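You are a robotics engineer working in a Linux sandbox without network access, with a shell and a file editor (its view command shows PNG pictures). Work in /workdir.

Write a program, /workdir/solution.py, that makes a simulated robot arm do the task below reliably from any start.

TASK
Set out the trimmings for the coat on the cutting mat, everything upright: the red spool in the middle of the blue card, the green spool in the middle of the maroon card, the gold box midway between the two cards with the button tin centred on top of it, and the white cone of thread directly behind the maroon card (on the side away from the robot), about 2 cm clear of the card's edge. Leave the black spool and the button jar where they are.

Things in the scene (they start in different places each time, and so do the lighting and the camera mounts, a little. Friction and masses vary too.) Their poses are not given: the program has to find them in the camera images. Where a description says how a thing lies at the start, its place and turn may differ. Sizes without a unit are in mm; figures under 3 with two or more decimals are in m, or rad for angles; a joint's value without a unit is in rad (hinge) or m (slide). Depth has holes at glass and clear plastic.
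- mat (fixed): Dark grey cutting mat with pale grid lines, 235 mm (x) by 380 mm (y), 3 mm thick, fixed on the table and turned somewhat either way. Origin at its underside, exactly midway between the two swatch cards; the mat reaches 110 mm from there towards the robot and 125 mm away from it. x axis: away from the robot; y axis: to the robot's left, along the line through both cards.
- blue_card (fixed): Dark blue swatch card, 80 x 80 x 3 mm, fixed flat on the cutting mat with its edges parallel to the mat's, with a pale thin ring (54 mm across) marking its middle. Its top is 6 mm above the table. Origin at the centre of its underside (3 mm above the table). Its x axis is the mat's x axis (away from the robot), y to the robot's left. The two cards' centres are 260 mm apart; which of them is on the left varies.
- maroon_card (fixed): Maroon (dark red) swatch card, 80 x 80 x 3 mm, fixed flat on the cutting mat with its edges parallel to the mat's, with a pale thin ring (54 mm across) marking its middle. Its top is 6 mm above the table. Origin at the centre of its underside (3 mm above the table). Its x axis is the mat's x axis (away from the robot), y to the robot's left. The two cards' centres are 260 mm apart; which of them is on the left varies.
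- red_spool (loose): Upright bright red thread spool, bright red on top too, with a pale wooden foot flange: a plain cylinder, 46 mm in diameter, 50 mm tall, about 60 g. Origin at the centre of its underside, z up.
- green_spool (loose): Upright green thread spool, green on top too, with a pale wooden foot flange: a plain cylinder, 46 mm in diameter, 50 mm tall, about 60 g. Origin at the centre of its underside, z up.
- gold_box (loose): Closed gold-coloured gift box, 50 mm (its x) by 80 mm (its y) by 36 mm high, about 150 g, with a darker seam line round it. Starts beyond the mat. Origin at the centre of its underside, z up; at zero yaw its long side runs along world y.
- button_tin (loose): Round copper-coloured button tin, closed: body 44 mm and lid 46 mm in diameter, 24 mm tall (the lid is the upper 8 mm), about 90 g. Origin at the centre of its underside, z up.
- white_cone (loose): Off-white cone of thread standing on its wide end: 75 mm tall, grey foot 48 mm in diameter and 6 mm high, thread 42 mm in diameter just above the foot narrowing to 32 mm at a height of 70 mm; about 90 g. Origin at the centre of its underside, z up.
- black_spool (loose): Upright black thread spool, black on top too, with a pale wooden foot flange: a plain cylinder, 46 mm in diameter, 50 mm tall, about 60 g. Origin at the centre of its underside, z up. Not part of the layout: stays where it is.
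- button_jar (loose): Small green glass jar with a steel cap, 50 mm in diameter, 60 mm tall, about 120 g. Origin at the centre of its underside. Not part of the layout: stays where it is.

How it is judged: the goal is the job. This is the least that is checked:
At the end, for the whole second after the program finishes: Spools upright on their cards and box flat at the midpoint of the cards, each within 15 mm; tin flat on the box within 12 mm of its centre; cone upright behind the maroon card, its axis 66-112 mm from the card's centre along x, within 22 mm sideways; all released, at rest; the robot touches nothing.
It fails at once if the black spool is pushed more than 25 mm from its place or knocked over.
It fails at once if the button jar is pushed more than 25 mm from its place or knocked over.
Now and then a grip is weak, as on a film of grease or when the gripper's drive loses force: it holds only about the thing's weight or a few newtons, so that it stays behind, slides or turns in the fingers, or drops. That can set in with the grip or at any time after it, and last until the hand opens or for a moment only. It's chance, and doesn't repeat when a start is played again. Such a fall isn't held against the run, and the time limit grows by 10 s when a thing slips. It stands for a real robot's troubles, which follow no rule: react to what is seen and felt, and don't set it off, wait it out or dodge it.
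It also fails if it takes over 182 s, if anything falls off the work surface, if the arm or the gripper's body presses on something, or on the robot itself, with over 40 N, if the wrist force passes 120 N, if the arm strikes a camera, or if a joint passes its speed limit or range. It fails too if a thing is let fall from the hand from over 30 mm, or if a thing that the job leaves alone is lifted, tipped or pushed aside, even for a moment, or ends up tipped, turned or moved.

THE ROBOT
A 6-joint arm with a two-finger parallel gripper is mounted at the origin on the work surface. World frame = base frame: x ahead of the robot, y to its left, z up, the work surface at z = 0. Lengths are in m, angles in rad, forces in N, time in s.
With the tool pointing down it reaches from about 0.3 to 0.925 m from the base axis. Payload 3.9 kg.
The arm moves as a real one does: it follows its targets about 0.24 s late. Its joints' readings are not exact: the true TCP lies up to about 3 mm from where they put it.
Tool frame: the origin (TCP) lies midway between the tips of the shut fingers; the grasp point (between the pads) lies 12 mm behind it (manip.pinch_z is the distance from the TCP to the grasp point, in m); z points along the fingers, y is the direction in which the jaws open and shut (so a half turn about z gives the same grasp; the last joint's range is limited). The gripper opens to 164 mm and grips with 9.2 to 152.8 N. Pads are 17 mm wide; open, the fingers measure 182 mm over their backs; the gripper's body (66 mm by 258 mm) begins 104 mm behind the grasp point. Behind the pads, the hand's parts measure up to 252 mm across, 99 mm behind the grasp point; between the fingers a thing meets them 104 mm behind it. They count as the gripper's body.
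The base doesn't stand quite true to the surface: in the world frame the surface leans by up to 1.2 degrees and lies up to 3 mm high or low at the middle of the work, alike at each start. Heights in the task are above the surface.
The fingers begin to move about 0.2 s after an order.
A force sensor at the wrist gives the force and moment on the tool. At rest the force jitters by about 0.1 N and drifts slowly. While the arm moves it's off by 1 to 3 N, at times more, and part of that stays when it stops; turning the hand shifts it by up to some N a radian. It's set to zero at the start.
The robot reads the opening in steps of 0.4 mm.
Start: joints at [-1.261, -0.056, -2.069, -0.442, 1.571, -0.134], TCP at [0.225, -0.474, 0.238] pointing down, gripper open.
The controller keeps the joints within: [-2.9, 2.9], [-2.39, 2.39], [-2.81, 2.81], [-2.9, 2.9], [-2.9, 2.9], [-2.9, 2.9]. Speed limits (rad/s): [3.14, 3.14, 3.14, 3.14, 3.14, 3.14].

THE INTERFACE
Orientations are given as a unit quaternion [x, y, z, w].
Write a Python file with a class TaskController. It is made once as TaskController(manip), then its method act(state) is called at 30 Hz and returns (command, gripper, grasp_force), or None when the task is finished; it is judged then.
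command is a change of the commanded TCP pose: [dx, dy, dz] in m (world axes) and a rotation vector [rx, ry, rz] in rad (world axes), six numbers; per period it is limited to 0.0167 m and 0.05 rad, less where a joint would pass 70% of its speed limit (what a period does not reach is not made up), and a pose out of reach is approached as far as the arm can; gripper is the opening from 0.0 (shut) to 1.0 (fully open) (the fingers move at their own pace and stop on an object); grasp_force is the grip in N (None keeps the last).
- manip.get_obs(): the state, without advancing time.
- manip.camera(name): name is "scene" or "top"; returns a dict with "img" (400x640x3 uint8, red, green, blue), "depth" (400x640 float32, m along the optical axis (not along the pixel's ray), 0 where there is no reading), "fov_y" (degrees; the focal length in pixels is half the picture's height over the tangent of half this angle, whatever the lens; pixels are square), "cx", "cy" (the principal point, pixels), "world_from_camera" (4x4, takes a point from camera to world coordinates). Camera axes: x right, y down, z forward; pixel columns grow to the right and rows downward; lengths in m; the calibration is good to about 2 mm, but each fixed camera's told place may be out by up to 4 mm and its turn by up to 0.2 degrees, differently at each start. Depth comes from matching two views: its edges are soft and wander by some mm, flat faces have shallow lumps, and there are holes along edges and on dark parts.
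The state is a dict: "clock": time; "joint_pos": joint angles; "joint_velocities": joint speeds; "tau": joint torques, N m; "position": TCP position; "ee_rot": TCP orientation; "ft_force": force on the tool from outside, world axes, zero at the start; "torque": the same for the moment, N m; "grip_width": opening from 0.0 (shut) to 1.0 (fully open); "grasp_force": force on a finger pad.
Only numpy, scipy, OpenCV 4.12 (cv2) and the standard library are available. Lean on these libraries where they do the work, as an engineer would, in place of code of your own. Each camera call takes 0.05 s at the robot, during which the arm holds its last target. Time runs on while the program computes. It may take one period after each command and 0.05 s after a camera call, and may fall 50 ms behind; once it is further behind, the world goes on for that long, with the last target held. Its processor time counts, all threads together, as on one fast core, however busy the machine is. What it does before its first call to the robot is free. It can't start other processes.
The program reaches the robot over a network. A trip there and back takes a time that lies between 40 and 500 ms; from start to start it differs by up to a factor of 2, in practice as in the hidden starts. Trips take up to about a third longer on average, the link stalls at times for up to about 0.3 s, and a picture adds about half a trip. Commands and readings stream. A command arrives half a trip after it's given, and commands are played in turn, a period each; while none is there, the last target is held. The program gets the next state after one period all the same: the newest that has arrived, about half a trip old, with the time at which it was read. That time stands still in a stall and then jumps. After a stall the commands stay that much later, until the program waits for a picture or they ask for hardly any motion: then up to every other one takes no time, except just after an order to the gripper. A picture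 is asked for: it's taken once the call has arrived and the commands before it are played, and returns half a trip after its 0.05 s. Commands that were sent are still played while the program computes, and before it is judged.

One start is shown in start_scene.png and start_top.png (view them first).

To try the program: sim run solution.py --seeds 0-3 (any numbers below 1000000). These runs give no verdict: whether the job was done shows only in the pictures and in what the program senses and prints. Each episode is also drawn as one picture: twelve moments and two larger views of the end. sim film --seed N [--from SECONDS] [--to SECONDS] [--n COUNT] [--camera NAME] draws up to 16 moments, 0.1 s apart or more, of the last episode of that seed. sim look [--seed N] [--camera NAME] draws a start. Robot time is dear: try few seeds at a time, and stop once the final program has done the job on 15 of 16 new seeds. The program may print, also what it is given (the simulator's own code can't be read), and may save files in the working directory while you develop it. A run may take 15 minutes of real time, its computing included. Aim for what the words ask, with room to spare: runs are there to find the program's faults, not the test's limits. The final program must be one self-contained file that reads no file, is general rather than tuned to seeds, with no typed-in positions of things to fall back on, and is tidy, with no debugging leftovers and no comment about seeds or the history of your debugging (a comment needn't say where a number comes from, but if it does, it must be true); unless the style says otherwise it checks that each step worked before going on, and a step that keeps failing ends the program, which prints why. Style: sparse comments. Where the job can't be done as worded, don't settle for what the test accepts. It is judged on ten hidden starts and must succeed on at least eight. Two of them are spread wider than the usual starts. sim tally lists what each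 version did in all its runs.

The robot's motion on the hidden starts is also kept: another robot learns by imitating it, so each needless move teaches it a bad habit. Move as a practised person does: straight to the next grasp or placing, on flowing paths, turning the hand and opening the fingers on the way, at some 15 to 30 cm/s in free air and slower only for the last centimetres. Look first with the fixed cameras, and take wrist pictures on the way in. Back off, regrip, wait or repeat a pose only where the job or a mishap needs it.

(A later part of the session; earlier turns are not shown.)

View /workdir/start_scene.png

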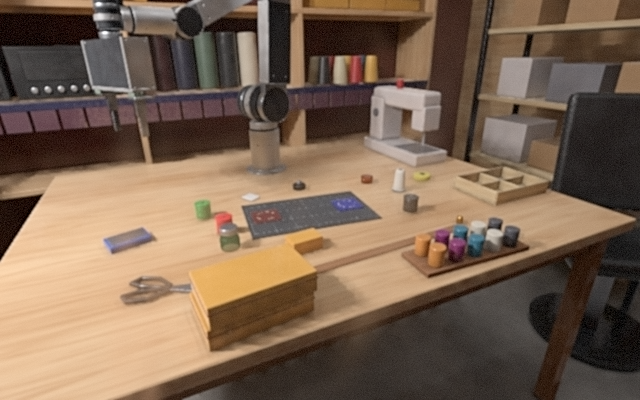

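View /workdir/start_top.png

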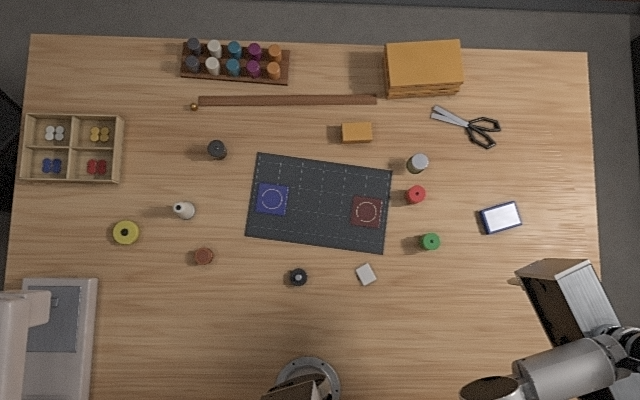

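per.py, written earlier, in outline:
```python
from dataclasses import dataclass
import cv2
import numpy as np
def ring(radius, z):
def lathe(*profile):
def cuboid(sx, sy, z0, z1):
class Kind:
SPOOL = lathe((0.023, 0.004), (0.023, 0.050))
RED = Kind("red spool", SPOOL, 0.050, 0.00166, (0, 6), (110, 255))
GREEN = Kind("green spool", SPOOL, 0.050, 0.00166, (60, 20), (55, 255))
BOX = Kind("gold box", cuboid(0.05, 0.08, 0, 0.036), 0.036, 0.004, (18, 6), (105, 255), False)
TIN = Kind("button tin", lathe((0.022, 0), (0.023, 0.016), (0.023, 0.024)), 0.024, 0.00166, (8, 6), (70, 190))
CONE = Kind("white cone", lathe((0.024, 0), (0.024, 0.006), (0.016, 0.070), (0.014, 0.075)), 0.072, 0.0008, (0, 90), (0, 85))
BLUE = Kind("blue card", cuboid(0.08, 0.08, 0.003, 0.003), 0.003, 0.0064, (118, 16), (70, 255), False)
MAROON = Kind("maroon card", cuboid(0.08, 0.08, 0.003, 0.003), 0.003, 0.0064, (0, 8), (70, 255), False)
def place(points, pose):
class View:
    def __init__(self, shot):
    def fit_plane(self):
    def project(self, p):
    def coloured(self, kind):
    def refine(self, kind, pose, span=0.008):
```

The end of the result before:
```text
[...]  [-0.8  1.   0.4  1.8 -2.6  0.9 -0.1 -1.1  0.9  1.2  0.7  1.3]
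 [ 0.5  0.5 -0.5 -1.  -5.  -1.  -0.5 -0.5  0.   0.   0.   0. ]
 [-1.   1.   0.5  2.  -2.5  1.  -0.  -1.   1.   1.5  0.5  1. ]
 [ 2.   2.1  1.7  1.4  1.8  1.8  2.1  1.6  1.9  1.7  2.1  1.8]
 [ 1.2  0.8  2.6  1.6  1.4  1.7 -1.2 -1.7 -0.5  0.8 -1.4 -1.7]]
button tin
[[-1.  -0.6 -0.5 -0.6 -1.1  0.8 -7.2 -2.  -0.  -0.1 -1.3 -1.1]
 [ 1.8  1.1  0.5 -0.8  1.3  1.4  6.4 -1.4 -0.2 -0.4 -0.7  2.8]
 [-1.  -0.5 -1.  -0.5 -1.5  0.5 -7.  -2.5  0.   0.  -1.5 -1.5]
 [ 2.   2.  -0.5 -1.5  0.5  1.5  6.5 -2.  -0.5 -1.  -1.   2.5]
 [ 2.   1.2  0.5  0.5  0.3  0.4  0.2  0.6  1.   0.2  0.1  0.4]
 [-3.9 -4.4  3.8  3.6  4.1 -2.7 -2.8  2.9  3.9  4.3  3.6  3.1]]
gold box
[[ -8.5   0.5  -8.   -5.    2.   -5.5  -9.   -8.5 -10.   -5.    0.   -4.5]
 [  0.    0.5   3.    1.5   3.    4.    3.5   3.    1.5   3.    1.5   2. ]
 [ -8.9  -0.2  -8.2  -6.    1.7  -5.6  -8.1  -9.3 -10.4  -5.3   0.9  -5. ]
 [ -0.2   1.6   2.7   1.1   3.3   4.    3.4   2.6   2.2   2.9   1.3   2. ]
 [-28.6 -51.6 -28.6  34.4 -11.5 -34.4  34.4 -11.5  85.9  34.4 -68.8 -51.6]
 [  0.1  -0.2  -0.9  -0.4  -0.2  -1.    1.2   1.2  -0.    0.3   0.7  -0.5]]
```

```bash
cd /workdir; cat > t5.py <<'E'
from per import *
import pickle
np.set_printoptions(precision=1,suppress=True,linewidth=200)
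R={};tl={}
t=np.linspace(-1,1,10)[1:-1]
rect=np.array([(a*.025,b*.04,.036) for s in(-1,1) for u in t for a,b in((s,u),(u,s))])
for i in range(12):
  D=pickle.load(open(f'data/c{i}.pkl','rb'))
  for c in D['top'][:1]:
    T=View(c)
    lab=cv2.cvtColor(c['img'],cv2.COLOR_RGB2LAB).astype('f4')*np.float32([.5,1,1])
    g=np.sqrt(np.sqrt((cv2.Sobel(lab,-1,1,0)**2+cv2.Sobel(lab,-1,0,1)**2).sum(2)))
    d=np.arange(-.006,.0061,.0005)
    for k in(TIN,BOX):
        p0=min([x for x in T.search(k,0) if x[1][0]<.82],key=lambda o:abs(np.log(o[0]/.85)))[1]
        G=np.stack(np.meshgrid(d,d,[0],[0] if k.round else np.arange(-.14,.141,.02)),-1).reshape(-1,4)+p0
        pts=ring(.023,.024) if k is TIN else rect
        sc=cv2.remap(g,T.project(place(pts,G))[0],None,1).mean(1);q=G[sc.argmax()]
        R.setdefault(k.name,[]).append(np.r_[(q-p0)[[0,1,3]]*1000,q[1]*10])
        uv=T.project(place(pts,q))[0];u,v=uv.mean(0).astype(int)
        z=cv2.resize(c['img'][v-22:v+22,u-22:u+22,::-1],None,fx=6,fy=6,interpolation=cv2.INTER_CUBIC)
        for p in uv: cv2.circle(z,tuple(((p-[u-22,v-22]+.5)*6).astype(int).tolist()),1,(255,255,0),-1)
        tl.setdefault(k.name,[]).append(z)
for k,v in R.items():print(k);print(np.array(v).T)
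cv2.imwrite('pics/t.png',np.vstack([np.hstack(v[i:i+6]) for v in tl.values() for i in(0,6)]))
E
python3 t5.py
```

View /workdir/pics/t.png

```text
button tin
[[ 1.   1.  -4.5  0.5 -2.5  0.5  1.5  2.5 -4.  -2.   0.   1. ]
 [-2.  -2.  -5.5 -5.5 -6.  -1.5 -1.5  2.  -6.  -6.  -5.5 -2.5]
 [ 0.   0.   0.   0.   0.   0.   0.   0.   0.   0.   0.   0. ]
 [-3.9 -4.4  3.8  3.5  4.1 -2.7 -2.8  2.9  3.8  4.2  3.5  3.1]]
gold box
[[  1.5   0.5   1.    2.    0.   -0.5   1.5   3.5   2.5   0.5   0.    2. ]
 [ -1.   -1.    1.    1.   -3.5   0.   -1.   -1.   -1.5  -0.5  -2.   -0.5]
 [-20.  -40.   40.   20.   60.  -60.   20.    0.  -20.   60.  -80.   40. ]
 [  0.1  -0.2  -0.8  -0.4  -0.3  -1.    1.2   1.2   0.    0.3   0.7  -0.5]]
```

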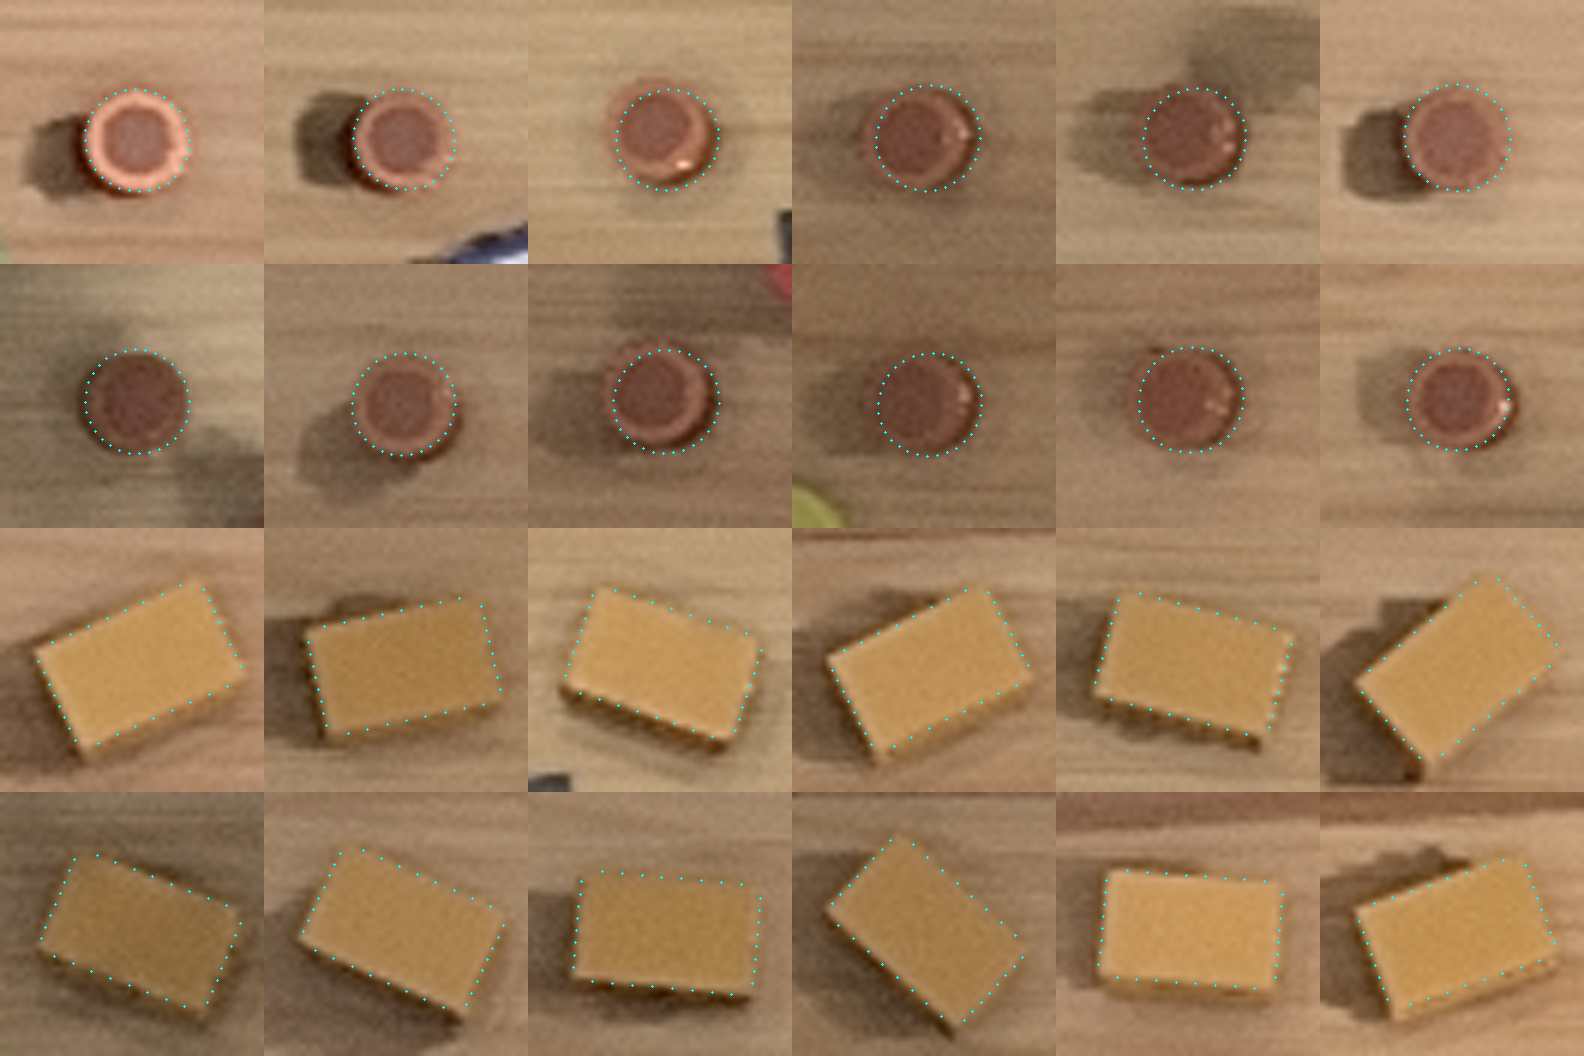

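```bash
cd /workdir; cat > solution.py <<'E'
"""Sets out the coat trimmings on the cutting mat.

A pose is (x, y, height above the table, yaw): of a thing's underside, or of the TCP.
"""
from dataclasses import dataclass
from itertools import permutations

import cv2
import numpy as np
from scipy.ndimage import gaussian_filter1d
from scipy.spatial.transform import Rotation

cv2.setNumThreads(1)

DT = 1 / 30
SPEED, ACCEL, TURN_RATE = 0.28, 0.9, 1.1
MAX_OPENING, FINGER_GAP, GRIP_FORCE = 0.164, 0.013, 22.0
WRIST_RANGE = 2.6
HEADROOM = 0.025
BUMP_FORCE = 25.0
MAX_TRIES = 5
MAT_TOP, CARD_TOP, CARD_SPACING = 0.003, 0.006, 0.26
CONE_OFFSET = 0.040 + 0.020 + 0.024  # half the card, the gap, the cone's foot


class GiveUp(Exception):
    pass


class Mishap(Exception):
    pass


def wrap(angle, period=2 * np.pi):
    return (angle + period / 2) % period - period / 2


def ring(radius, z, count=24):
    a = np.linspace(0, 2 * np.pi, count, endpoint=False)
    return np.c_[radius * np.cos(a), radius * np.sin(a), np.full(count, z)]


def rectangle(hx, hy, z):
    return np.array([(a * hx, b * hy, z) for side in (-1, 1) for t in np.linspace(-0.8, 0.8, 7)
                     for a, b in ((side, t), (t, side))])


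def posed(points, pose):
    """Model points (n, 3) put at poses (..., 4)."""
    pose = np.asarray(pose)[..., None, :]
    c, s = np.cos(pose[..., 3]), np.sin(pose[..., 3])
    x, y, z = points.T
    return np.stack([c * x - s * y, s * x + c * y, z + 0 * c], -1) + pose[..., :3]


def local(points, pose):
    return posed(np.atleast_2d(points) - pose[:3], [0, 0, 0, -pose[3]])


@dataclass(frozen=True, eq=False)
class Kind:
    name: str
    top: tuple  # half sizes of the top face; one number if it is round
    height: float
    hue: tuple  # middle and half range, OpenCV units
    saturation: tuple
    marks: tuple  # (feature image, weight, model points) for the fine fit
    contrast: float  # least score of the marks
    tip: float = 0.0  # height of the fingertips on it when gripped
    width: float = 0.046  # where it is gripped
    tolerance: float = 0.008

    @property
    def round(self):
        return len(self.top) == 1

    def outline(self, grow=0.0, z=None):
        shape = ring if self.round else rectangle
        return shape(*(np.array(self.top) + grow), self.height if z is None else z)

    def body(self):
        grow = self.width / 2 - self.top[0] if self.round else 0
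        return np.vstack([self.outline(), self.outline(grow, self.height / 2), self.outline(2 * grow, 0)])


def hole(z):
    return (("dark", 1, ring(0, z, 1)),)


LID = (("dark", 1, ring(0.0125, 0.024)), ("dark", -1, ring(0.019, 0.024)))
BOX_EDGE = (("edge", 1, rectangle(0.025, 0.04, 0.036)),)
CARD_RING = (("dark", -1, ring(0.027, 0.003)),)
BASE_BOLTS = (("dark", 1, ring(0.076, 0.008, 12)[[1, 11]]),)

RED = Kind("red spool", (0.023,), 0.050, (0, 7), (105, 255), hole(0.050), 0.16, tip=0.020)
GREEN = Kind("green spool", (0.023,), 0.050, (60, 22), (50, 255), hole(0.050), 0.16, tip=0.020)
CONE = Kind("white cone", (0.016,), 0.073, (0, 90), (0, 95), hole(0.075), 0.25, tip=0.040, width=0.038,
            tolerance=0.010)
TIN = Kind("button tin", (0.023,), 0.024, (7, 7), (60, 200), LID, 0.0, tip=0.008, tolerance=0.007)
BOX = Kind("gold box", (0.025, 0.040), 0.036, (18, 6), (100, 255), BOX_EDGE, 0.0, tip=0.012, width=0.050)
BLUE = Kind("blue card", (0.04, 0.04), 0.003, (118, 18), (60, 255), CARD_RING, 0.05)
MAROON = Kind("maroon card", (0.04, 0.04), 0.003, (178, 9), (60, 255), CARD_RING, 0.05)


class Cloud:
    """A depth picture as points, with heights taken from the table's plane."""

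    def __init__(self, shot, shift=(0, 0)):
        depth = shot["depth"]
        self.valid = depth > 0
        self.focal = len(depth) / 2 / np.tan(np.radians(shot["fov_y"]) / 2)
        self.centre = np.array([shot["cx"], shot["cy"]])
        pose = np.array(shot["world_from_camera"], float)
        pose[:2, 3] += shift
        self.axes, self.eye = pose[:3, :3], pose[:3, 3]
        v, u = np.indices(depth.shape, np.float32)
        scale = depth / np.float32(self.focal)
        points = cv2.merge([(u - float(shot["cx"])) * scale, (v - float(shot["cy"])) * scale, depth])
        self.points = cv2.transform(points, pose[:3])
        self.plane = self.fit_plane()
        self.points[..., 2] -= self.points[..., :2] @ self.plane[:2] + self.plane[2]

    def fit_plane(self):
        p = self.points[::4, ::4][self.valid[::4, ::4]].astype(float)
        p = p[(np.hypot(p[:, 0], p[:, 1]) < 0.9) & (p[:, 0] > 0.15) & (abs(p[:, 2]) < 0.025)]
        terms = np.c_[p[:, :2], np.ones(len(p))]
        keep = np.ones(len(p), bool)
        for band in (0.01, 0.006, 0.005):
            plane = np.linalg.lstsq(terms[keep], p[keep, 2], rcond=None)[0]
            keep = abs(p[:, 2] - terms @ plane) < band
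        return plane

    def project(self, points):
        p = points - self.eye
        p[..., 2] += points[..., :2] @ self.plane[:2] + self.plane[2]
        p = p @ self.axes
        return (p[..., :2] / p[..., 2:] * self.focal + self.centre).astype(np.float32)

    def sample(self, image, points):
        pixels = self.project(points).reshape(-1, points.shape[-2], 2)
        return cv2.remap(image, pixels, None, cv2.INTER_LINEAR, borderMode=cv2.BORDER_REPLICATE)


class TopView(Cloud):
    def __init__(self, shot, shift=(0, 0)):
        super().__init__(shot, shift)
        img = shot["img"]
        self.height = cv2.medianBlur(np.where(self.valid, self.points[..., 2], 0), 3)
        self.hsv = cv2.cvtColor(cv2.GaussianBlur(img, (3, 3), 0), cv2.COLOR_RGB2HSV)
        light = np.log(cv2.cvtColor(img, cv2.COLOR_RGB2GRAY) + np.float32(10))
        lab = cv2.cvtColor(img, cv2.COLOR_RGB2LAB)
        slope = cv2.Sobel(lab, cv2.CV_32F, 1, 0) ** 2 + cv2.Sobel(lab, cv2.CV_32F, 0, 1) ** 2
        self.features = {"dark": cv2.GaussianBlur(light, (0, 0), 2) - cv2.GaussianBlur(light, (0, 0), 0.7),
                         "edge": np.sqrt(np.sqrt(slope @ np.float32([0.25, 1, 1])))}

    def coloured(self, kind):
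        hue, saturation = self.hsv[..., 0].astype(np.int16), self.hsv[..., 1]
        return ((abs((hue - kind.hue[0] + 90) % 180 - 90) <= kind.hue[1])
                & (saturation >= kind.saturation[0]) & (saturation <= kind.saturation[1]))

    def match(self, marks, pose, span, turn=0.0):
        """The pose near the given one at which the marks show best, and their score."""
        for reach, swing in ((span, turn), (0.0015, turn / 4)):
            d = np.linspace(-reach, reach, 1 + 2 * max(3, round(reach / 0.0015)))
            yaws = np.linspace(-swing, swing, 7 if turn else 1)
            poses = pose + np.stack(np.meshgrid(d, d, [0], yaws), -1).reshape(-1, 4)
            score = sum(weight * self.sample(self.features[name], posed(points, poses)).mean(1)
                        for name, weight, points in marks)
            pose = poses[score.argmax()]
        return pose, score.max()

    def confirm(self, kind, guess, span=0.009):
        """The thing's exact pose if it stands upright near the guess, else None."""
        pose, contrast = self.match(kind.marks, guess, span, 0.15 if kind is BOX else 0)
        top = pose[2] + kind.height
        face = posed(kind.outline(-0.007), pose)
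        if contrast < kind.contrast or self.sample(np.float32(self.coloured(kind)), face).mean() < 0.6:
            return None
        level = np.mean(abs(self.sample(self.height, face) - top) < 0.011)
        rim = self.sample(self.height, posed(kind.outline(0.016), pose))
        free = np.mean(rim < top - 0.010) if kind.tip else 1
        return pose if level > 0.55 and free > 0.65 else None

    def patches(self, kind, base):
        """Rough poses of the patches that have the colour, height and size of the thing's top."""
        mask = self.coloured(kind) & self.valid & (abs(self.height - base - kind.height) < 0.011)
        count, labels, stats, _ = cv2.connectedComponentsWithStats(mask.astype(np.uint8))
        area = (np.pi if kind.round else 4) * kind.top[0] * kind.top[-1]
        share = stats[:, cv2.CC_STAT_AREA] * (self.eye[2] / self.focal) ** 2 / area
        for label in np.argsort(abs(np.log(share))):
            if label and 0.4 < share[label] < 2.2:
                xy = self.points[labels == label, :2]
                spread, axes = np.linalg.eigh(np.cov(xy.T))
                x, y = xy.mean(0)
                if np.sqrt(spread[1]) < max(kind.top) and x > 0.1 and np.hypot(x, y) < 0.925:
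                    yaw = wrap(np.arctan2(axes[1, 0], axes[0, 0]), np.pi) if kind is BOX else 0
                    yield np.array([x, y, base, yaw])

    def hidden(self, kind, pose):
        spot = posed(np.vstack([kind.outline(0.008), kind.outline(-0.010)]), pose)
        covered = (self.height > 0.09) | ~self.valid
        return self.sample(np.float32(covered), spot).mean() > 0.1

    def clutter(self, things, tcp):
        """Points of all that stands on the table, less the given things and the robot."""
        raised = self.height > 0.012
        _, labels = cv2.connectedComponents(np.uint8((self.height > 0.09) | ~self.valid))
        near_tcp = np.linalg.norm(self.points[..., :2] - tcp[:2], axis=-1) < 0.1
        skip = np.uint8(np.isin(labels, labels[near_tcp & (self.height > tcp[2])]))
        for thing in things:
            pixels = self.project(posed(thing.kind.body(), thing.pose))
            cv2.fillConvexPoly(skip, cv2.convexHull(pixels).round().astype(np.int32), 1)
        keep = raised & self.valid & (cv2.dilate(skip, np.ones((9, 9))) == 0)
        points = np.c_[self.points[keep, :2], self.height[keep]]
        points = points[np.hypot(points[:, 0], points[:, 1]) > 0.2]
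        return points[np.unique(np.round(points / 0.008) @ [1e6, 1e3, 1], return_index=True)[1]]


def hand_clearance(points, tcp, opening):
    """Least distance from the points to the fingers and body, as the hand comes down to a pose."""
    x, y, z = local(points, tcp).T
    x, y = abs(x), abs(y)
    flare = np.clip(z - 0.02, 0, 0.09)
    finger = np.hypot(np.maximum(x - 0.0085 - 0.15 * flare, 0), np.maximum(y - opening / 2 - 0.009 - 0.3 * flare, 0))
    finger = np.hypot(finger, 3 * np.maximum(-z, 0))
    body = np.linalg.norm(np.maximum([x - 0.035, y - 0.13, 0.108 - z], 0), axis=0)
    return np.minimum(finger, body).min(initial=1.0)


def arm_hides(eye, tcps, spots, radius):
    """For each TCP pose, whether the arm comes near a line of sight to the spots."""
    hand = [(0, y, z) for y in (-0.1, -0.05, 0, 0.05, 0.1) for z in (0.14, 0.23)]
    hand += [(0, -0.025, 0.02), (0, 0.025, 0.02), (0, 0, 0.08), (0, 0, 0.32)]
    forearm = tcps[:, None, :3] * [[f, f, 1] for f in np.linspace(0.3, 1, 8)] + [0, 0, 0.4]
    balls = np.concatenate([posed(np.array(hand), tcps), forearm], 1) - eye
    sizes = np.r_[[0.045] * 10, 0.025, 0.025, 0.06, 0.06, [0.1] * 8] + radius
    sights = np.array(spots) - eye
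    sights /= np.linalg.norm(sights, axis=1)[:, None]
    miss = (balls ** 2).sum(-1)[..., None] - (balls @ sights.T) ** 2
    return (miss < sizes[:, None] ** 2).any((1, 2))


def arch(start, end, level, leave, enter):
    """A path up, across at a level and down, upright below the heights `leave` and `enter`."""
    a, b = np.r_[start[:2], max(level, start[2])], np.r_[end[:2], max(level, end[2])]
    length = np.linalg.norm(b - a)
    run = (b - a) / max(length, 1e-6) * min(0.055, length / 2)
    t = np.linspace(0, 1, 30)[:, None]

    def corner(p, q, r):
        return (1 - t) ** 2 * p + 2 * t * (1 - t) * q + t ** 2 * r

    rise = corner(np.r_[a[:2], np.clip(leave, start[2], a[2])], a, a + run)
    fall = corner(b - run, b, np.r_[b[:2], np.clip(enter, end[2], b[2])])
    return np.vstack([start[:3], rise, fall, end[:3]])


def timed(path, turn, creep):
    """Positions and the share of the turn done, per period; `creep` slows the last centimetres."""
    arc = np.r_[0, np.cumsum(np.linalg.norm(np.diff(path, axis=0), axis=1))]
    s, ds = np.linspace(0, max(arc[-1], 1e-3), 200, retstep=True)
    p = np.stack([np.interp(s, arc, x) for x in path.T], -1)
    across = np.r_[0, np.cumsum(np.linalg.norm(np.diff(p[:, :2], axis=0), axis=1))]
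    free = np.clip((p[:, 2] - p[:, 2].max() + 0.02) / 0.02, 0, 1)
    share = np.r_[0, np.cumsum(free[1:])] if across[-1] < 0.08 else across
    share = share / share[-1]
    share = share ** 2 * (3 - 2 * share)
    bend = np.linalg.norm(np.gradient(np.gradient(p, ds, axis=0), ds, axis=0), axis=1)
    v = np.minimum(np.sqrt(1.2 * ACCEL / (bend + 1e-6)), TURN_RATE / (abs(turn) * np.gradient(share, ds) + 1e-6))
    v = np.minimum(v, SPEED)
    if creep:
        v = np.minimum(v, 0.035 + 3.0 * (s[-1] - s))
    v[[0, -1]] = 0
    ramp = 2 * ACCEL * s
    v = np.sqrt(np.maximum(np.minimum(np.minimum.accumulate(v ** 2 - ramp) + ramp,
                                      np.minimum.accumulate((v ** 2 + ramp)[::-1])[::-1] - ramp), 0))
    clock = np.r_[0, np.cumsum(2 * ds / (v[1:] + v[:-1]))]
    ticks = np.arange(-DT, clock[-1] + 3 * DT, DT)
    track = np.stack([np.interp(ticks, clock, x) for x in np.c_[p, share].T], -1)
    return gaussian_filter1d(track, 1.0, axis=0, mode="nearest", radius=2)


@dataclass(eq=False)
class Thing:
    kind: Kind
    pose: np.ndarray = None
    goal: np.ndarray = None
    seen: bool = False  # its pose comes from a picture taken since it was last handled
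    tries: int = 0

    @property
    def placed(self):
        error = self.pose[:3] - self.goal[:3]
        return np.hypot(*error[:2]) < self.kind.tolerance and abs(error[2]) < 0.01


class TaskController:
    def __init__(self, manip):
        self.manip = manip
        self.things = [Thing(kind) for kind in (RED, GREEN, CONE, BOX, TIN)]
        self.box, self.tin = self.things[3:]
        self.opening = MAX_OPENING
        self.steps = self.job()

    def act(self, state):
        self.state = state
        try:
            return next(self.steps, None)
        except GiveUp as reason:
            print(f"Stopped: {reason}")
            return None

    def job(self):
        self.survey()
        while True:
            todo = [thing for thing in self.things if not thing.placed]
            try:
                if todo:
                    yield from self.transfer(self.next_thing(todo))
                    continue
            except Mishap as what:
                print(f"{self.state['clock']:.1f} s: {what}")
            yield from self.step_back_and_look()
            if all(thing.placed for thing in self.things):
                print("All five things are seen in their places.")
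                return

    # Seeing

    def survey(self):
        shot = self.manip.camera("top")
        side = Cloud(self.manip.camera("scene"))
        # The bolts of the robot's base show how far the camera's told pose is out.
        base, contrast = TopView(shot).match(BASE_BOLTS, np.zeros(4), 0.012)
        self.shift = -base[:2] if contrast > 0.1 else np.zeros(2)
        view = TopView(shot, self.shift)
        self.eye, self.plane = view.eye, (view.plane + side.plane) / 2
        self.rotation = Rotation.from_quat(self.state["ee_rot"])
        self.position = np.array(self.state["position"])
        self.tcp = self.home = self.measured_tcp()

        blue, maroon = self.find_cards(view)
        along = (blue - maroon)[:2] * np.sign((blue - maroon)[1])
        self.mat = np.r_[(blue + maroon)[:2] / 2, 0, np.arctan2(-along[0], along[1])]
        self.cards = [np.r_[card[:2], CARD_TOP, self.mat[3]] for card in (blue, maroon)]
        behind = posed(np.array([[CONE_OFFSET, 0, MAT_TOP - CARD_TOP]]), self.cards[1])[0]
        middle = self.mat + [0, 0, MAT_TOP, 0]
        goals = (*self.cards, np.r_[behind, 0], middle, middle + [0, 0, BOX.height, 0])
        for thing, goal in zip(self.things, goals):
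            thing.goal = goal
            if not self.locate(view, thing):
                raise GiveUp(f"the {thing.kind.name} is not to be seen")
        self.clutter = view.clutter(self.things, self.tcp)

    @staticmethod
    def find_cards(view):
        blues, maroons = ([view.confirm(kind, guess) for guess in view.patches(kind, MAT_TOP)]
                          for kind in (BLUE, MAROON))
        for blue in blues:
            for maroon in maroons:
                if blue is not None and maroon is not None \
                        and abs(np.linalg.norm(blue - maroon) - CARD_SPACING) < 0.008:
                    return blue, maroon
        raise GiveUp("the two cards are not to be seen")

    def floor(self, xy):
        point = np.r_[xy, 0]
        if any(abs(local(point, card)[0, :2]).max() < 0.045 for card in self.cards):
            return CARD_TOP
        x, y, _ = local(point, self.mat)[0]
        return MAT_TOP if -0.115 < x < 0.13 and abs(y) < 0.195 else 0.0

    def locate(self, view, thing):
        def guesses():
            if thing.pose is not None:
                yield thing.pose
            for guess in view.patches(thing.kind, 0.001):
                yield np.r_[guess[:2], self.floor(guess[:2]), guess[3]]
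            if thing is self.tin:
                yield from view.patches(TIN, thing.goal[2])

        for guess in guesses():
            pose = view.confirm(thing.kind, guess)
            if pose is not None:
                thing.pose, thing.seen = pose, True
                if thing is self.box and thing.placed:
                    self.tin.goal = pose + [0, 0, BOX.height, 0]
                return True
        return False

    def look(self):
        return TopView(self.manip.camera("top"), self.shift)

    def check_placings(self):
        unchecked = [thing for thing in self.things if not thing.seen]
        if unchecked:
            view = self.look()
            for thing in unchecked:
                if not view.hidden(thing.kind, thing.pose) and not self.locate(view, thing):
                    raise Mishap(f"the {thing.kind.name} is not standing where it was put")

    def step_back_and_look(self):
        """Takes the arm just out of the top camera's way and finds what has been handled."""
        wanted = [thing for thing in self.things if not thing.seen]
        if all(thing.placed for thing in self.things):
            wanted = self.things
        for radius in (0.04, 0.15):
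            yield from self.travel(self.lookout([thing.pose[:3] for thing in wanted], radius), creep=False)
            yield from self.settle()
            view = self.look()
            wanted = [thing for thing in wanted if not self.locate(view, thing)]
            if not wanted:
                return
        raise GiveUp(f"the {wanted[0].kind.name} is not to be seen upright")

    # Planning

    def next_thing(self, todo):
        for thing in todo:
            if thing.tries and (thing is not self.tin or self.box.placed):
                return thing

        def idle_way(order):
            starts = [self.tcp] + [thing.goal for thing in order]
            return sum(np.linalg.norm(a[:2] - thing.pose[:2]) for a, thing in zip(starts, order))

        orders = [o for o in permutations(todo)
                  if self.box not in o or self.tin not in o or o.index(self.box) < o.index(self.tin)]
        return min(orders, key=idle_way)[0]

    def obstacles(self, but=None):
        return np.vstack([self.clutter] + [posed(t.kind.body(), t.pose) for t in self.things if t is not but])

    def grip_cost(self, thing, tcp, opening):
        points = self.obstacles(thing)
        points = points[np.linalg.norm(points[:, :2] - tcp[:2], axis=1) < 0.18]
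        room = hand_clearance(points, tcp, opening)
        if room < 0.003 or abs(np.arctan2(tcp[1], tcp[0]) - tcp[3]) > WRIST_RANGE:
            return np.inf
        return 150 * max(0.025 - room, 0)

    def plan_grip(self, thing):
        """Hand poses to take and to put the thing, and its width: with room, and with little turning."""
        kind, options = thing.kind, []
        quarters = np.arange(-3, 4) * np.pi / 2
        if kind.round:
            yaws = self.tcp[3] + np.arange(-12, 13) * np.pi / 12
            choices = [(kind.width, yaws, yaws)]
        else:
            choices = [(2 * half, thing.pose[3] + quarters[i::2], thing.goal[3] + quarters[i::2])
                       for i, half in enumerate(kind.top)]
        for width, *yaw_lists in choices:
            ends = []
            for site, yaws in zip((thing.pose, thing.goal), yaw_lists):
                tcps = [np.r_[site[:2], site[2] + kind.tip, yaw] for yaw in yaws]
                ends.append([(tcp, self.grip_cost(thing, tcp, width + 2 * FINGER_GAP)) for tcp in tcps])
            options += [(a + b + abs(take[3] - self.tcp[3]) + 1.1 * abs(put[3] - take[3]), take, put, width)
                        for take, a in ends[0] for put, b in ends[1]]
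        cost, take, put, width = min(options, key=lambda option: option[0])
        if np.isinf(cost):
            raise GiveUp(f"there is no room for the fingers round the {kind.name}")
        return take, put, width

    def lookout(self, spots, radius):
        x, y = np.meshgrid(np.arange(0.30, 0.71, 0.025), np.arange(-0.5, 0.36, 0.025))
        tcps = np.stack(np.broadcast_arrays(x, y, 0.125, self.tcp[3]), -1).reshape(-1, 4)
        reach, bearing = np.hypot(tcps[:, 0], tcps[:, 1]), np.arctan2(tcps[:, 1], tcps[:, 0])
        tcps = tcps[(reach > 0.34) & (reach < 0.75) & (abs(bearing - self.tcp[3]) < WRIST_RANGE)]
        tcps = tcps[~arm_hides(self.eye, tcps, spots, radius)]
        if not len(tcps):
            return self.home
        return tcps[np.linalg.norm(tcps[:, :2] - self.tcp[:2], axis=1).argmin()]

    def tallest(self, a, b, radius, but=None):
        """Height of the tallest thing within a radius of the way from a to b, as the fingers meet it."""
        points, way = self.obstacles(but), (b - a)[:2]
        along = np.clip((points[:, :2] - a[:2]) @ way / max(way @ way, 1e-9), 0, 1)
        distance = np.linalg.norm(points[:, :2] - a[:2] - along[:, None] * way, axis=1)
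        return max(points[distance < radius, 2].max(initial=CARD_TOP),
                   points[distance < 0.14, 2].max(initial=0) - 0.1)

    # Moving

    def table(self, xy):
        return self.plane @ [xy[0], xy[1], 1]

    def measured_tcp(self):
        x, y, z = self.state["position"]
        axis = Rotation.from_quat(self.state["ee_rot"]).apply([1, 0, 0])
        return np.array([x, y, z - self.table((x, y)), np.arctan2(axis[1], axis[0])])

    def width(self):
        return self.state["grip_width"] * MAX_OPENING

    def command(self, tcp):
        position = np.r_[tcp[:2], tcp[2] + self.table(tcp)]
        rotation = Rotation.from_euler("xz", [np.pi, tcp[3]])
        delta = np.r_[position - self.position, (rotation * self.rotation.inv()).as_rotvec()]
        self.tcp, self.position, self.rotation = tcp, position, rotation
        return delta, self.opening / MAX_OPENING, GRIP_FORCE

    def wait_for(self, condition, seconds):
        for _ in range(round(seconds / DT)):
            if condition():
                return True
            yield self.command(self.tcp)
        return False

    def settle(self):
        for _ in range(3):
            yield self.command(self.tcp)

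    def follow(self, path, yaw, creep=True, opening=None, alarm=lambda: None):
        """Runs along a path; brakes and raises a Mishap if the alarm or the wrist reports one."""
        first, was_open = self.tcp[3], self.opening
        track = timed(path, yaw - first, creep)
        index, rate, trouble = 0.0, 1.0, None
        while index < len(track) - 1 and rate > 0:
            index = min(index + rate, len(track) - 1)
            *position, share = (np.interp(index, np.arange(len(track)), x) for x in track.T)
            if opening is not None and share > 0.1:
                self.opening = opening
            yield self.command(np.r_[position, first + share * (yaw - first)])
            trouble = trouble or alarm()
            if trouble:
                rate -= 1 / 7
        if trouble:
            raise Mishap(trouble)

    def travel(self, end, creep=True, opening=None):
        """Moves the empty hand."""
        start, radius = self.tcp, max(self.opening, opening or 0) / 2 + 0.025
        radius = min(radius, 0.08)
        leave, enter = (self.tallest(p, p, 0.035) + 0.002 for p in (start, end))
        level = max(self.tallest(start, end, radius) + HEADROOM, leave + 0.035, enter + 0.04)
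        yield from self.follow(arch(start, end, level, leave, enter), end[3], creep, opening)

    def transfer(self, thing):
        kind = thing.kind
        if thing.tries >= MAX_TRIES:
            raise GiveUp(f"the {kind.name} is not in its place after {MAX_TRIES} tries")
        thing.tries += 1
        take, put, width = self.plan_grip(thing)
        wide = width + 2 * FINGER_GAP
        yield from self.travel(take, opening=wide)
        try:
            held = yield from self.grip(thing, width)
            if thing is self.tin:
                put[:2] = thing.goal[:2]
            yield from self.carry(thing, put, held)
        finally_ = None
        except Mishap:
            thing.seen = False
            yield from self.release(wide)
            raise
        yield from self.release(wide)
        thing.pose, thing.seen = thing.goal.copy(), False

    def grip(self, thing, width):
        self.opening = 0.0
        yield from self.settle()
        # The arm stands while the fingers close, so this picture costs no time.
        self.check_placings()
        yield from self.wait_for(lambda: self.state["grasp_force"] > 0.6 * GRIP_FORCE
                                 or self.width() < width - 0.008, 2.0)
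        if abs(self.width() - width) > 0.006:
            raise Mishap(f"the grip on the {thing.kind.name} closed to {self.width() * 1000:.0f} mm")
        return self.width()

    def carry(self, thing, put, held):
        kind, start = thing.kind, self.tcp
        radius = max(np.hypot(*kind.top) if not kind.round else 0.03, held / 2 + 0.012) + 0.015
        leave, enter = start[2] + 0.006, put[2] + 0.008
        level = max(self.tallest(start, put, radius, thing) + HEADROOM + kind.tip, leave + 0.03, enter + 0.03)

        def alarm():
            if self.width() < held - 0.008:
                return f"the {kind.name} slipped out of the fingers"
            here = self.measured_tcp()
            thing.pose = np.r_[here[:2], self.floor(here[:2]), thing.pose[3]]

        yield from self.follow(arch(start, put, level, leave, enter), put[3], alarm=alarm)

    def release(self, wide):
        self.opening = wide
        if not (yield from self.wait_for(lambda: self.width() > wide - 1.5 * FINGER_GAP, 2.5)):
            raise GiveUp("the fingers do not open")
E
sed -i '/finally_/d' solution.py
cat > off.py <<'E'
import pickle,time,glob,numpy as np,solution as S
np.set_printoptions(precision=3,suppress=True,linewidth=200)
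class M:
    def __init__(s,D):s.D=D
    def camera(s,n):return s.D[n][0]
for i in range(12):
    D=pickle.load(open(f'data/c{i}.pkl','rb'));c=S.TaskController(M(D));c.state=D['st'];t=time.process_time()
    try:c.survey()
    except S.GiveUp as e: print(i,e);continue
    t1=time.process_time()
    v=S.TopView(D['top'][0],c.shift)
    print(i,round(t1-t,2),c.shift,S.TopView(D['top'][0]).match(S.BASE_BOLTS,np.zeros(4),.012)[1],len(c.clutter),np.array([v.match(t.kind.marks,t.pose,.003)[1] for t in c.things]),[len(list(v.patches(t.kind,.001))) for t in c.things])
    print('   ',np.array([t.pose[:2] for t in c.things]).ravel())
    todo=list(c.things)
    while todo:
        t0=time.process_time();th=c.next_thing(todo);a,b,w=c.plan_grip(th);todo.remove(th)
        print('     ',th.kind.name,np.degrees([a[3],b[3]]).round(),w,np.array([S.hand_clearance(c.obstacles(th),p,w+.026) for p in(a,b)]),round(time.process_time()-t0,3))
        th.pose=th.goal;c.tcp=b
    print('   look',c.tcp,c.lookout([t.pose[:3] for t in c.things],.04))
E
python3 off.py
```

```text
0 0.15 [-0.005 -0.002] 0.75232977 5168 [0.408 0.356 0.533 9.707 0.268] [1, 1, 1, 1, 2]
    [ 0.368  0.402  0.518 -0.296  0.528  0.304  0.679  0.008  0.58  -0.388]
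      green spool [-65. -65.] 0.046 [0.05  0.118] 0.026
      white cone [-65. -65.] 0.038 [0.035 0.025] 0.025
      gold box [-66. -98.] 0.05 [0.086 0.092] 0.007
      red spool [-98. -98.] 0.046 [0.057 0.082] 0.024
      button tin [-98. -98.] 0.046 [0.083 0.024] 0.024
   look [ 0.464 -0.014  0.047 -1.719] [ 0.375  0.2    0.125 -1.719]
1 0.08 [-0.008 -0.001] 0.5293082 5238 [0.459 0.505 0.586 8.812 0.171] [1, 1, 1, 1, 2]
    [ 0.342  0.326  0.575 -0.25   0.389 -0.414  0.66  -0.017  0.529 -0.44 ]
      white cone [-65. -65.] 0.038 [0.085 0.089] 0.027
      gold box [-77. -97.] 0.05 [0.076 0.092] 0.008
      green spool [-52. -52.] 0.046 [0.104 0.031] 0.025
      red spool [-52. -52.] 0.046 [0.07  0.053] 0.025
      button tin [-97. -97.] 0.046 [0.027 0.024] 0.025
   look [ 0.432 -0.049  0.047 -1.692] [ 0.325 -0.225  0.125 -1.692]
2 0.07 [ 0.001 -0.007] 0.56970346 5029 [0.407 0.353 0.708 8.958 0.109] [1, 1, 1, 1, 1]
    [ 0.618 -0.353  0.406 -0.426  0.478 -0.384  0.646 -0.092  0.59   0.376]
      green spool [-110. -110.] 0.046 [0.026 0.081] 0.026
      gold box [-110.  -82.] 0.05 [0.063 0.095] 0.007
      red spool [-82. -82.] 0.046 [0.055 0.081] 0.024
      white cone [-82. -82.] 0.038 [0.097 0.02 ] 0.025
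      button tin [-82. -82.] 0.046 [0.046 0.024] 0.025
   look [ 0.455  0.122  0.047 -1.436] [ 0.375  0.3    0.125 -1.436]
3 0.07 [0.001 0.001] 0.5597732 5382 [0.348 0.432 0.658 9.803 0.098] [1, 1, 1, 1, 1]
    [ 0.398 -0.234  0.571 -0.335  0.496 -0.379  0.693 -0.036  0.301  0.358]
      white cone [-65. -65.] 0.038 [0.023 0.071] 0.026
      gold box [-65. -97.] 0.05 [0.096 0.092] 0.008
      red spool [-97. -97.] 0.046 [0.09  0.081] 0.025
      green spool [-52. -52.] 0.046 [0.115 0.031] 0.025
      button tin [-52. -52.] 0.046 [0.093 0.024] 0.025
   look [ 0.493  0.029  0.047 -0.915] [ 0.4    0.225  0.125 -0.915]
4 0.07 [-0.003  0.001] 0.4522347 5565 [0.368 0.434 0.796 9.368 0.062] [1, 1, 1, 1, 3]
    [ 0.329 -0.355  0.598 -0.354  0.547 -0.28   0.667 -0.024  0.551  0.413]
      red spool [-65. -65.] 0.046 [0.1   0.105] 0.026
      white cone [-65. -65.] 0.038 [0.057 0.111] 0.025
      gold box [-103.  -89.] 0.05 [0.101 0.092] 0.007
      green spool [-44. -44.] 0.046 [0.098 0.031] 0.025
      button tin [-44. -44.] 0.046 [0.063 0.024] 0.026
   look [ 0.476  0.016  0.047 -0.76 ] [ 0.375  0.225  0.125 -0.76 ]
5 0.06 [-0.     0.003] 0.633601 5343 [0.4   0.563 0.708 8.93  0.071] [1, 1, 1, 1, 2]
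    [ 0.445  0.291  0.273  0.332  0.532  0.29   0.665 -0.094  0.4   -0.262]
      gold box [-49. -95.] 0.05 [0.126 0.099] 0.008
      green spool [-95. -95.] 0.046 [0.081 0.08 ] 0.025
      white cone [-50. -50.] 0.038 [0.032 0.031] 0.025
      red spool [-50. -50.] 0.046 [0.069 0.052] 0.025
      button tin [-50. -50.] 0.046 [0.08  0.024] 0.025
   look [ 0.459  0.048  0.047 -0.867] [ 0.35   0.225  0.125 -0.867]
6 0.06 [-0.    -0.001] 0.6500748 5053 [0.35  0.48  0.798 8.509 0.081] [1, 1, 1, 1, 1]
    [ 0.349 -0.356  0.441  0.321  0.341  0.294  0.682  0.119  0.42  -0.286]
      red spool [-65. -65.] 0.046 [0.033 0.108] 0.025
      white cone [-65. -65.] 0.038 [0.038 0.137] 0.024
      gold box [-21.  -4.] 0.08 [0.104 0.039] 0.007
      green spool [-4. -4.] 0.046 [0.081 0.045] 0.024
      button tin [-4. -4.] 0.046 [0.061 0.024] 0.025
   look [ 0.482  0.004  0.047 -0.067] [ 0.325  0.175  0.125 -0.067]
7 0.07 [-0.001  0.003] 0.50225294 5133 [0.318 0.318 0.467 8.534 0.106] [1, 1, 1, 1, 2]
    [ 0.387  0.352  0.563 -0.344  0.631 -0.294  0.678  0.125  0.614  0.291]
      green spool [-95. -95.] 0.046 [0.027 0.095] 0.026
      white cone [-125. -125.] 0.038 [0.077 0.024] 0.024
      gold box [-114.  -92.] 0.05 [0.07  0.092] 0.007
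      red spool [-92. -92.] 0.046 [0.059 0.081] 0.024
      button tin [-92. -92.] 0.046 [0.066 0.024] 0.024
   look [ 0.466 -0.041  0.047 -1.607] [ 0.35  -0.225  0.125 -1.607]
8 0.07 [-0.002  0.001] 0.5767473 5151 [0.331 0.548 0.677 8.502 0.152] [1, 1, 1, 1, 1]
    [ 0.59   0.311  0.299  0.331  0.371 -0.363  0.651  0.001  0.531  0.388]
      white cone [-65. -65.] 0.038 [0.101 0.056] 0.026
      gold box [-94. -85.] 0.05 [0.044 0.092] 0.007
      red spool [-85. -85.] 0.046 [0.051 0.082] 0.024
      button tin [-85. -85.] 0.046 [0.099 0.024] 0.024
      green spool [-40. -40.] 0.046 [0.113 0.031] 0.024
   look [ 0.448 -0.045  0.026 -0.701] [ 0.45  -0.2    0.125 -0.701]
9 the button tin is not to be seen
10 0.07 [-0.007 -0.001] 0.6162052 5019 [0.36  0.512 0.743 9.672 0.049] [1, 1, 1, 1, 1]
    [ 0.469 -0.389  0.575  0.399  0.637  0.322  0.701  0.071  0.36   0.359]
      red spool [-65. -65.] 0.046 [0.044 0.113] 0.025
      white cone [-65. -65.] 0.038 [0.065 0.126] 0.024
      gold box [-96. -85.] 0.05 [0.066 0.092] 0.007
      button tin [-85. -85.] 0.046 [0.089 0.024] 0.024
      green spool [-40. -40.] 0.046 [0.081 0.031] 0.025
   look [ 0.521 -0.146  0.026 -0.705] [ 0.5   -0.275  0.125 -0.705]
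11 0.06 [0.003 0.002] 0.5369 5181 [0.341 0.37  0.994 8.857 0.104] [1, 1, 1, 1, 1]
    [ 0.579  0.366  0.544 -0.435  0.416  0.224  0.703 -0.046  0.484  0.317]
      green spool [-65. -65.] 0.046 [0.033 0.076] 0.025
      gold box [-71. -98.] 0.05 [0.106 0.095] 0.007
      red spool [-98. -98.] 0.046 [0.045 0.082] 0.024
      button tin [-98. -98.] 0.046 [0.066 0.024] 0.024
      white cone [-98. -98.] 0.038 [0.099 0.02 ] 0.024
   look [ 0.512 -0.181  0.043 -1.713] [ 0.4   -0.275  0.125 -1.713]
```

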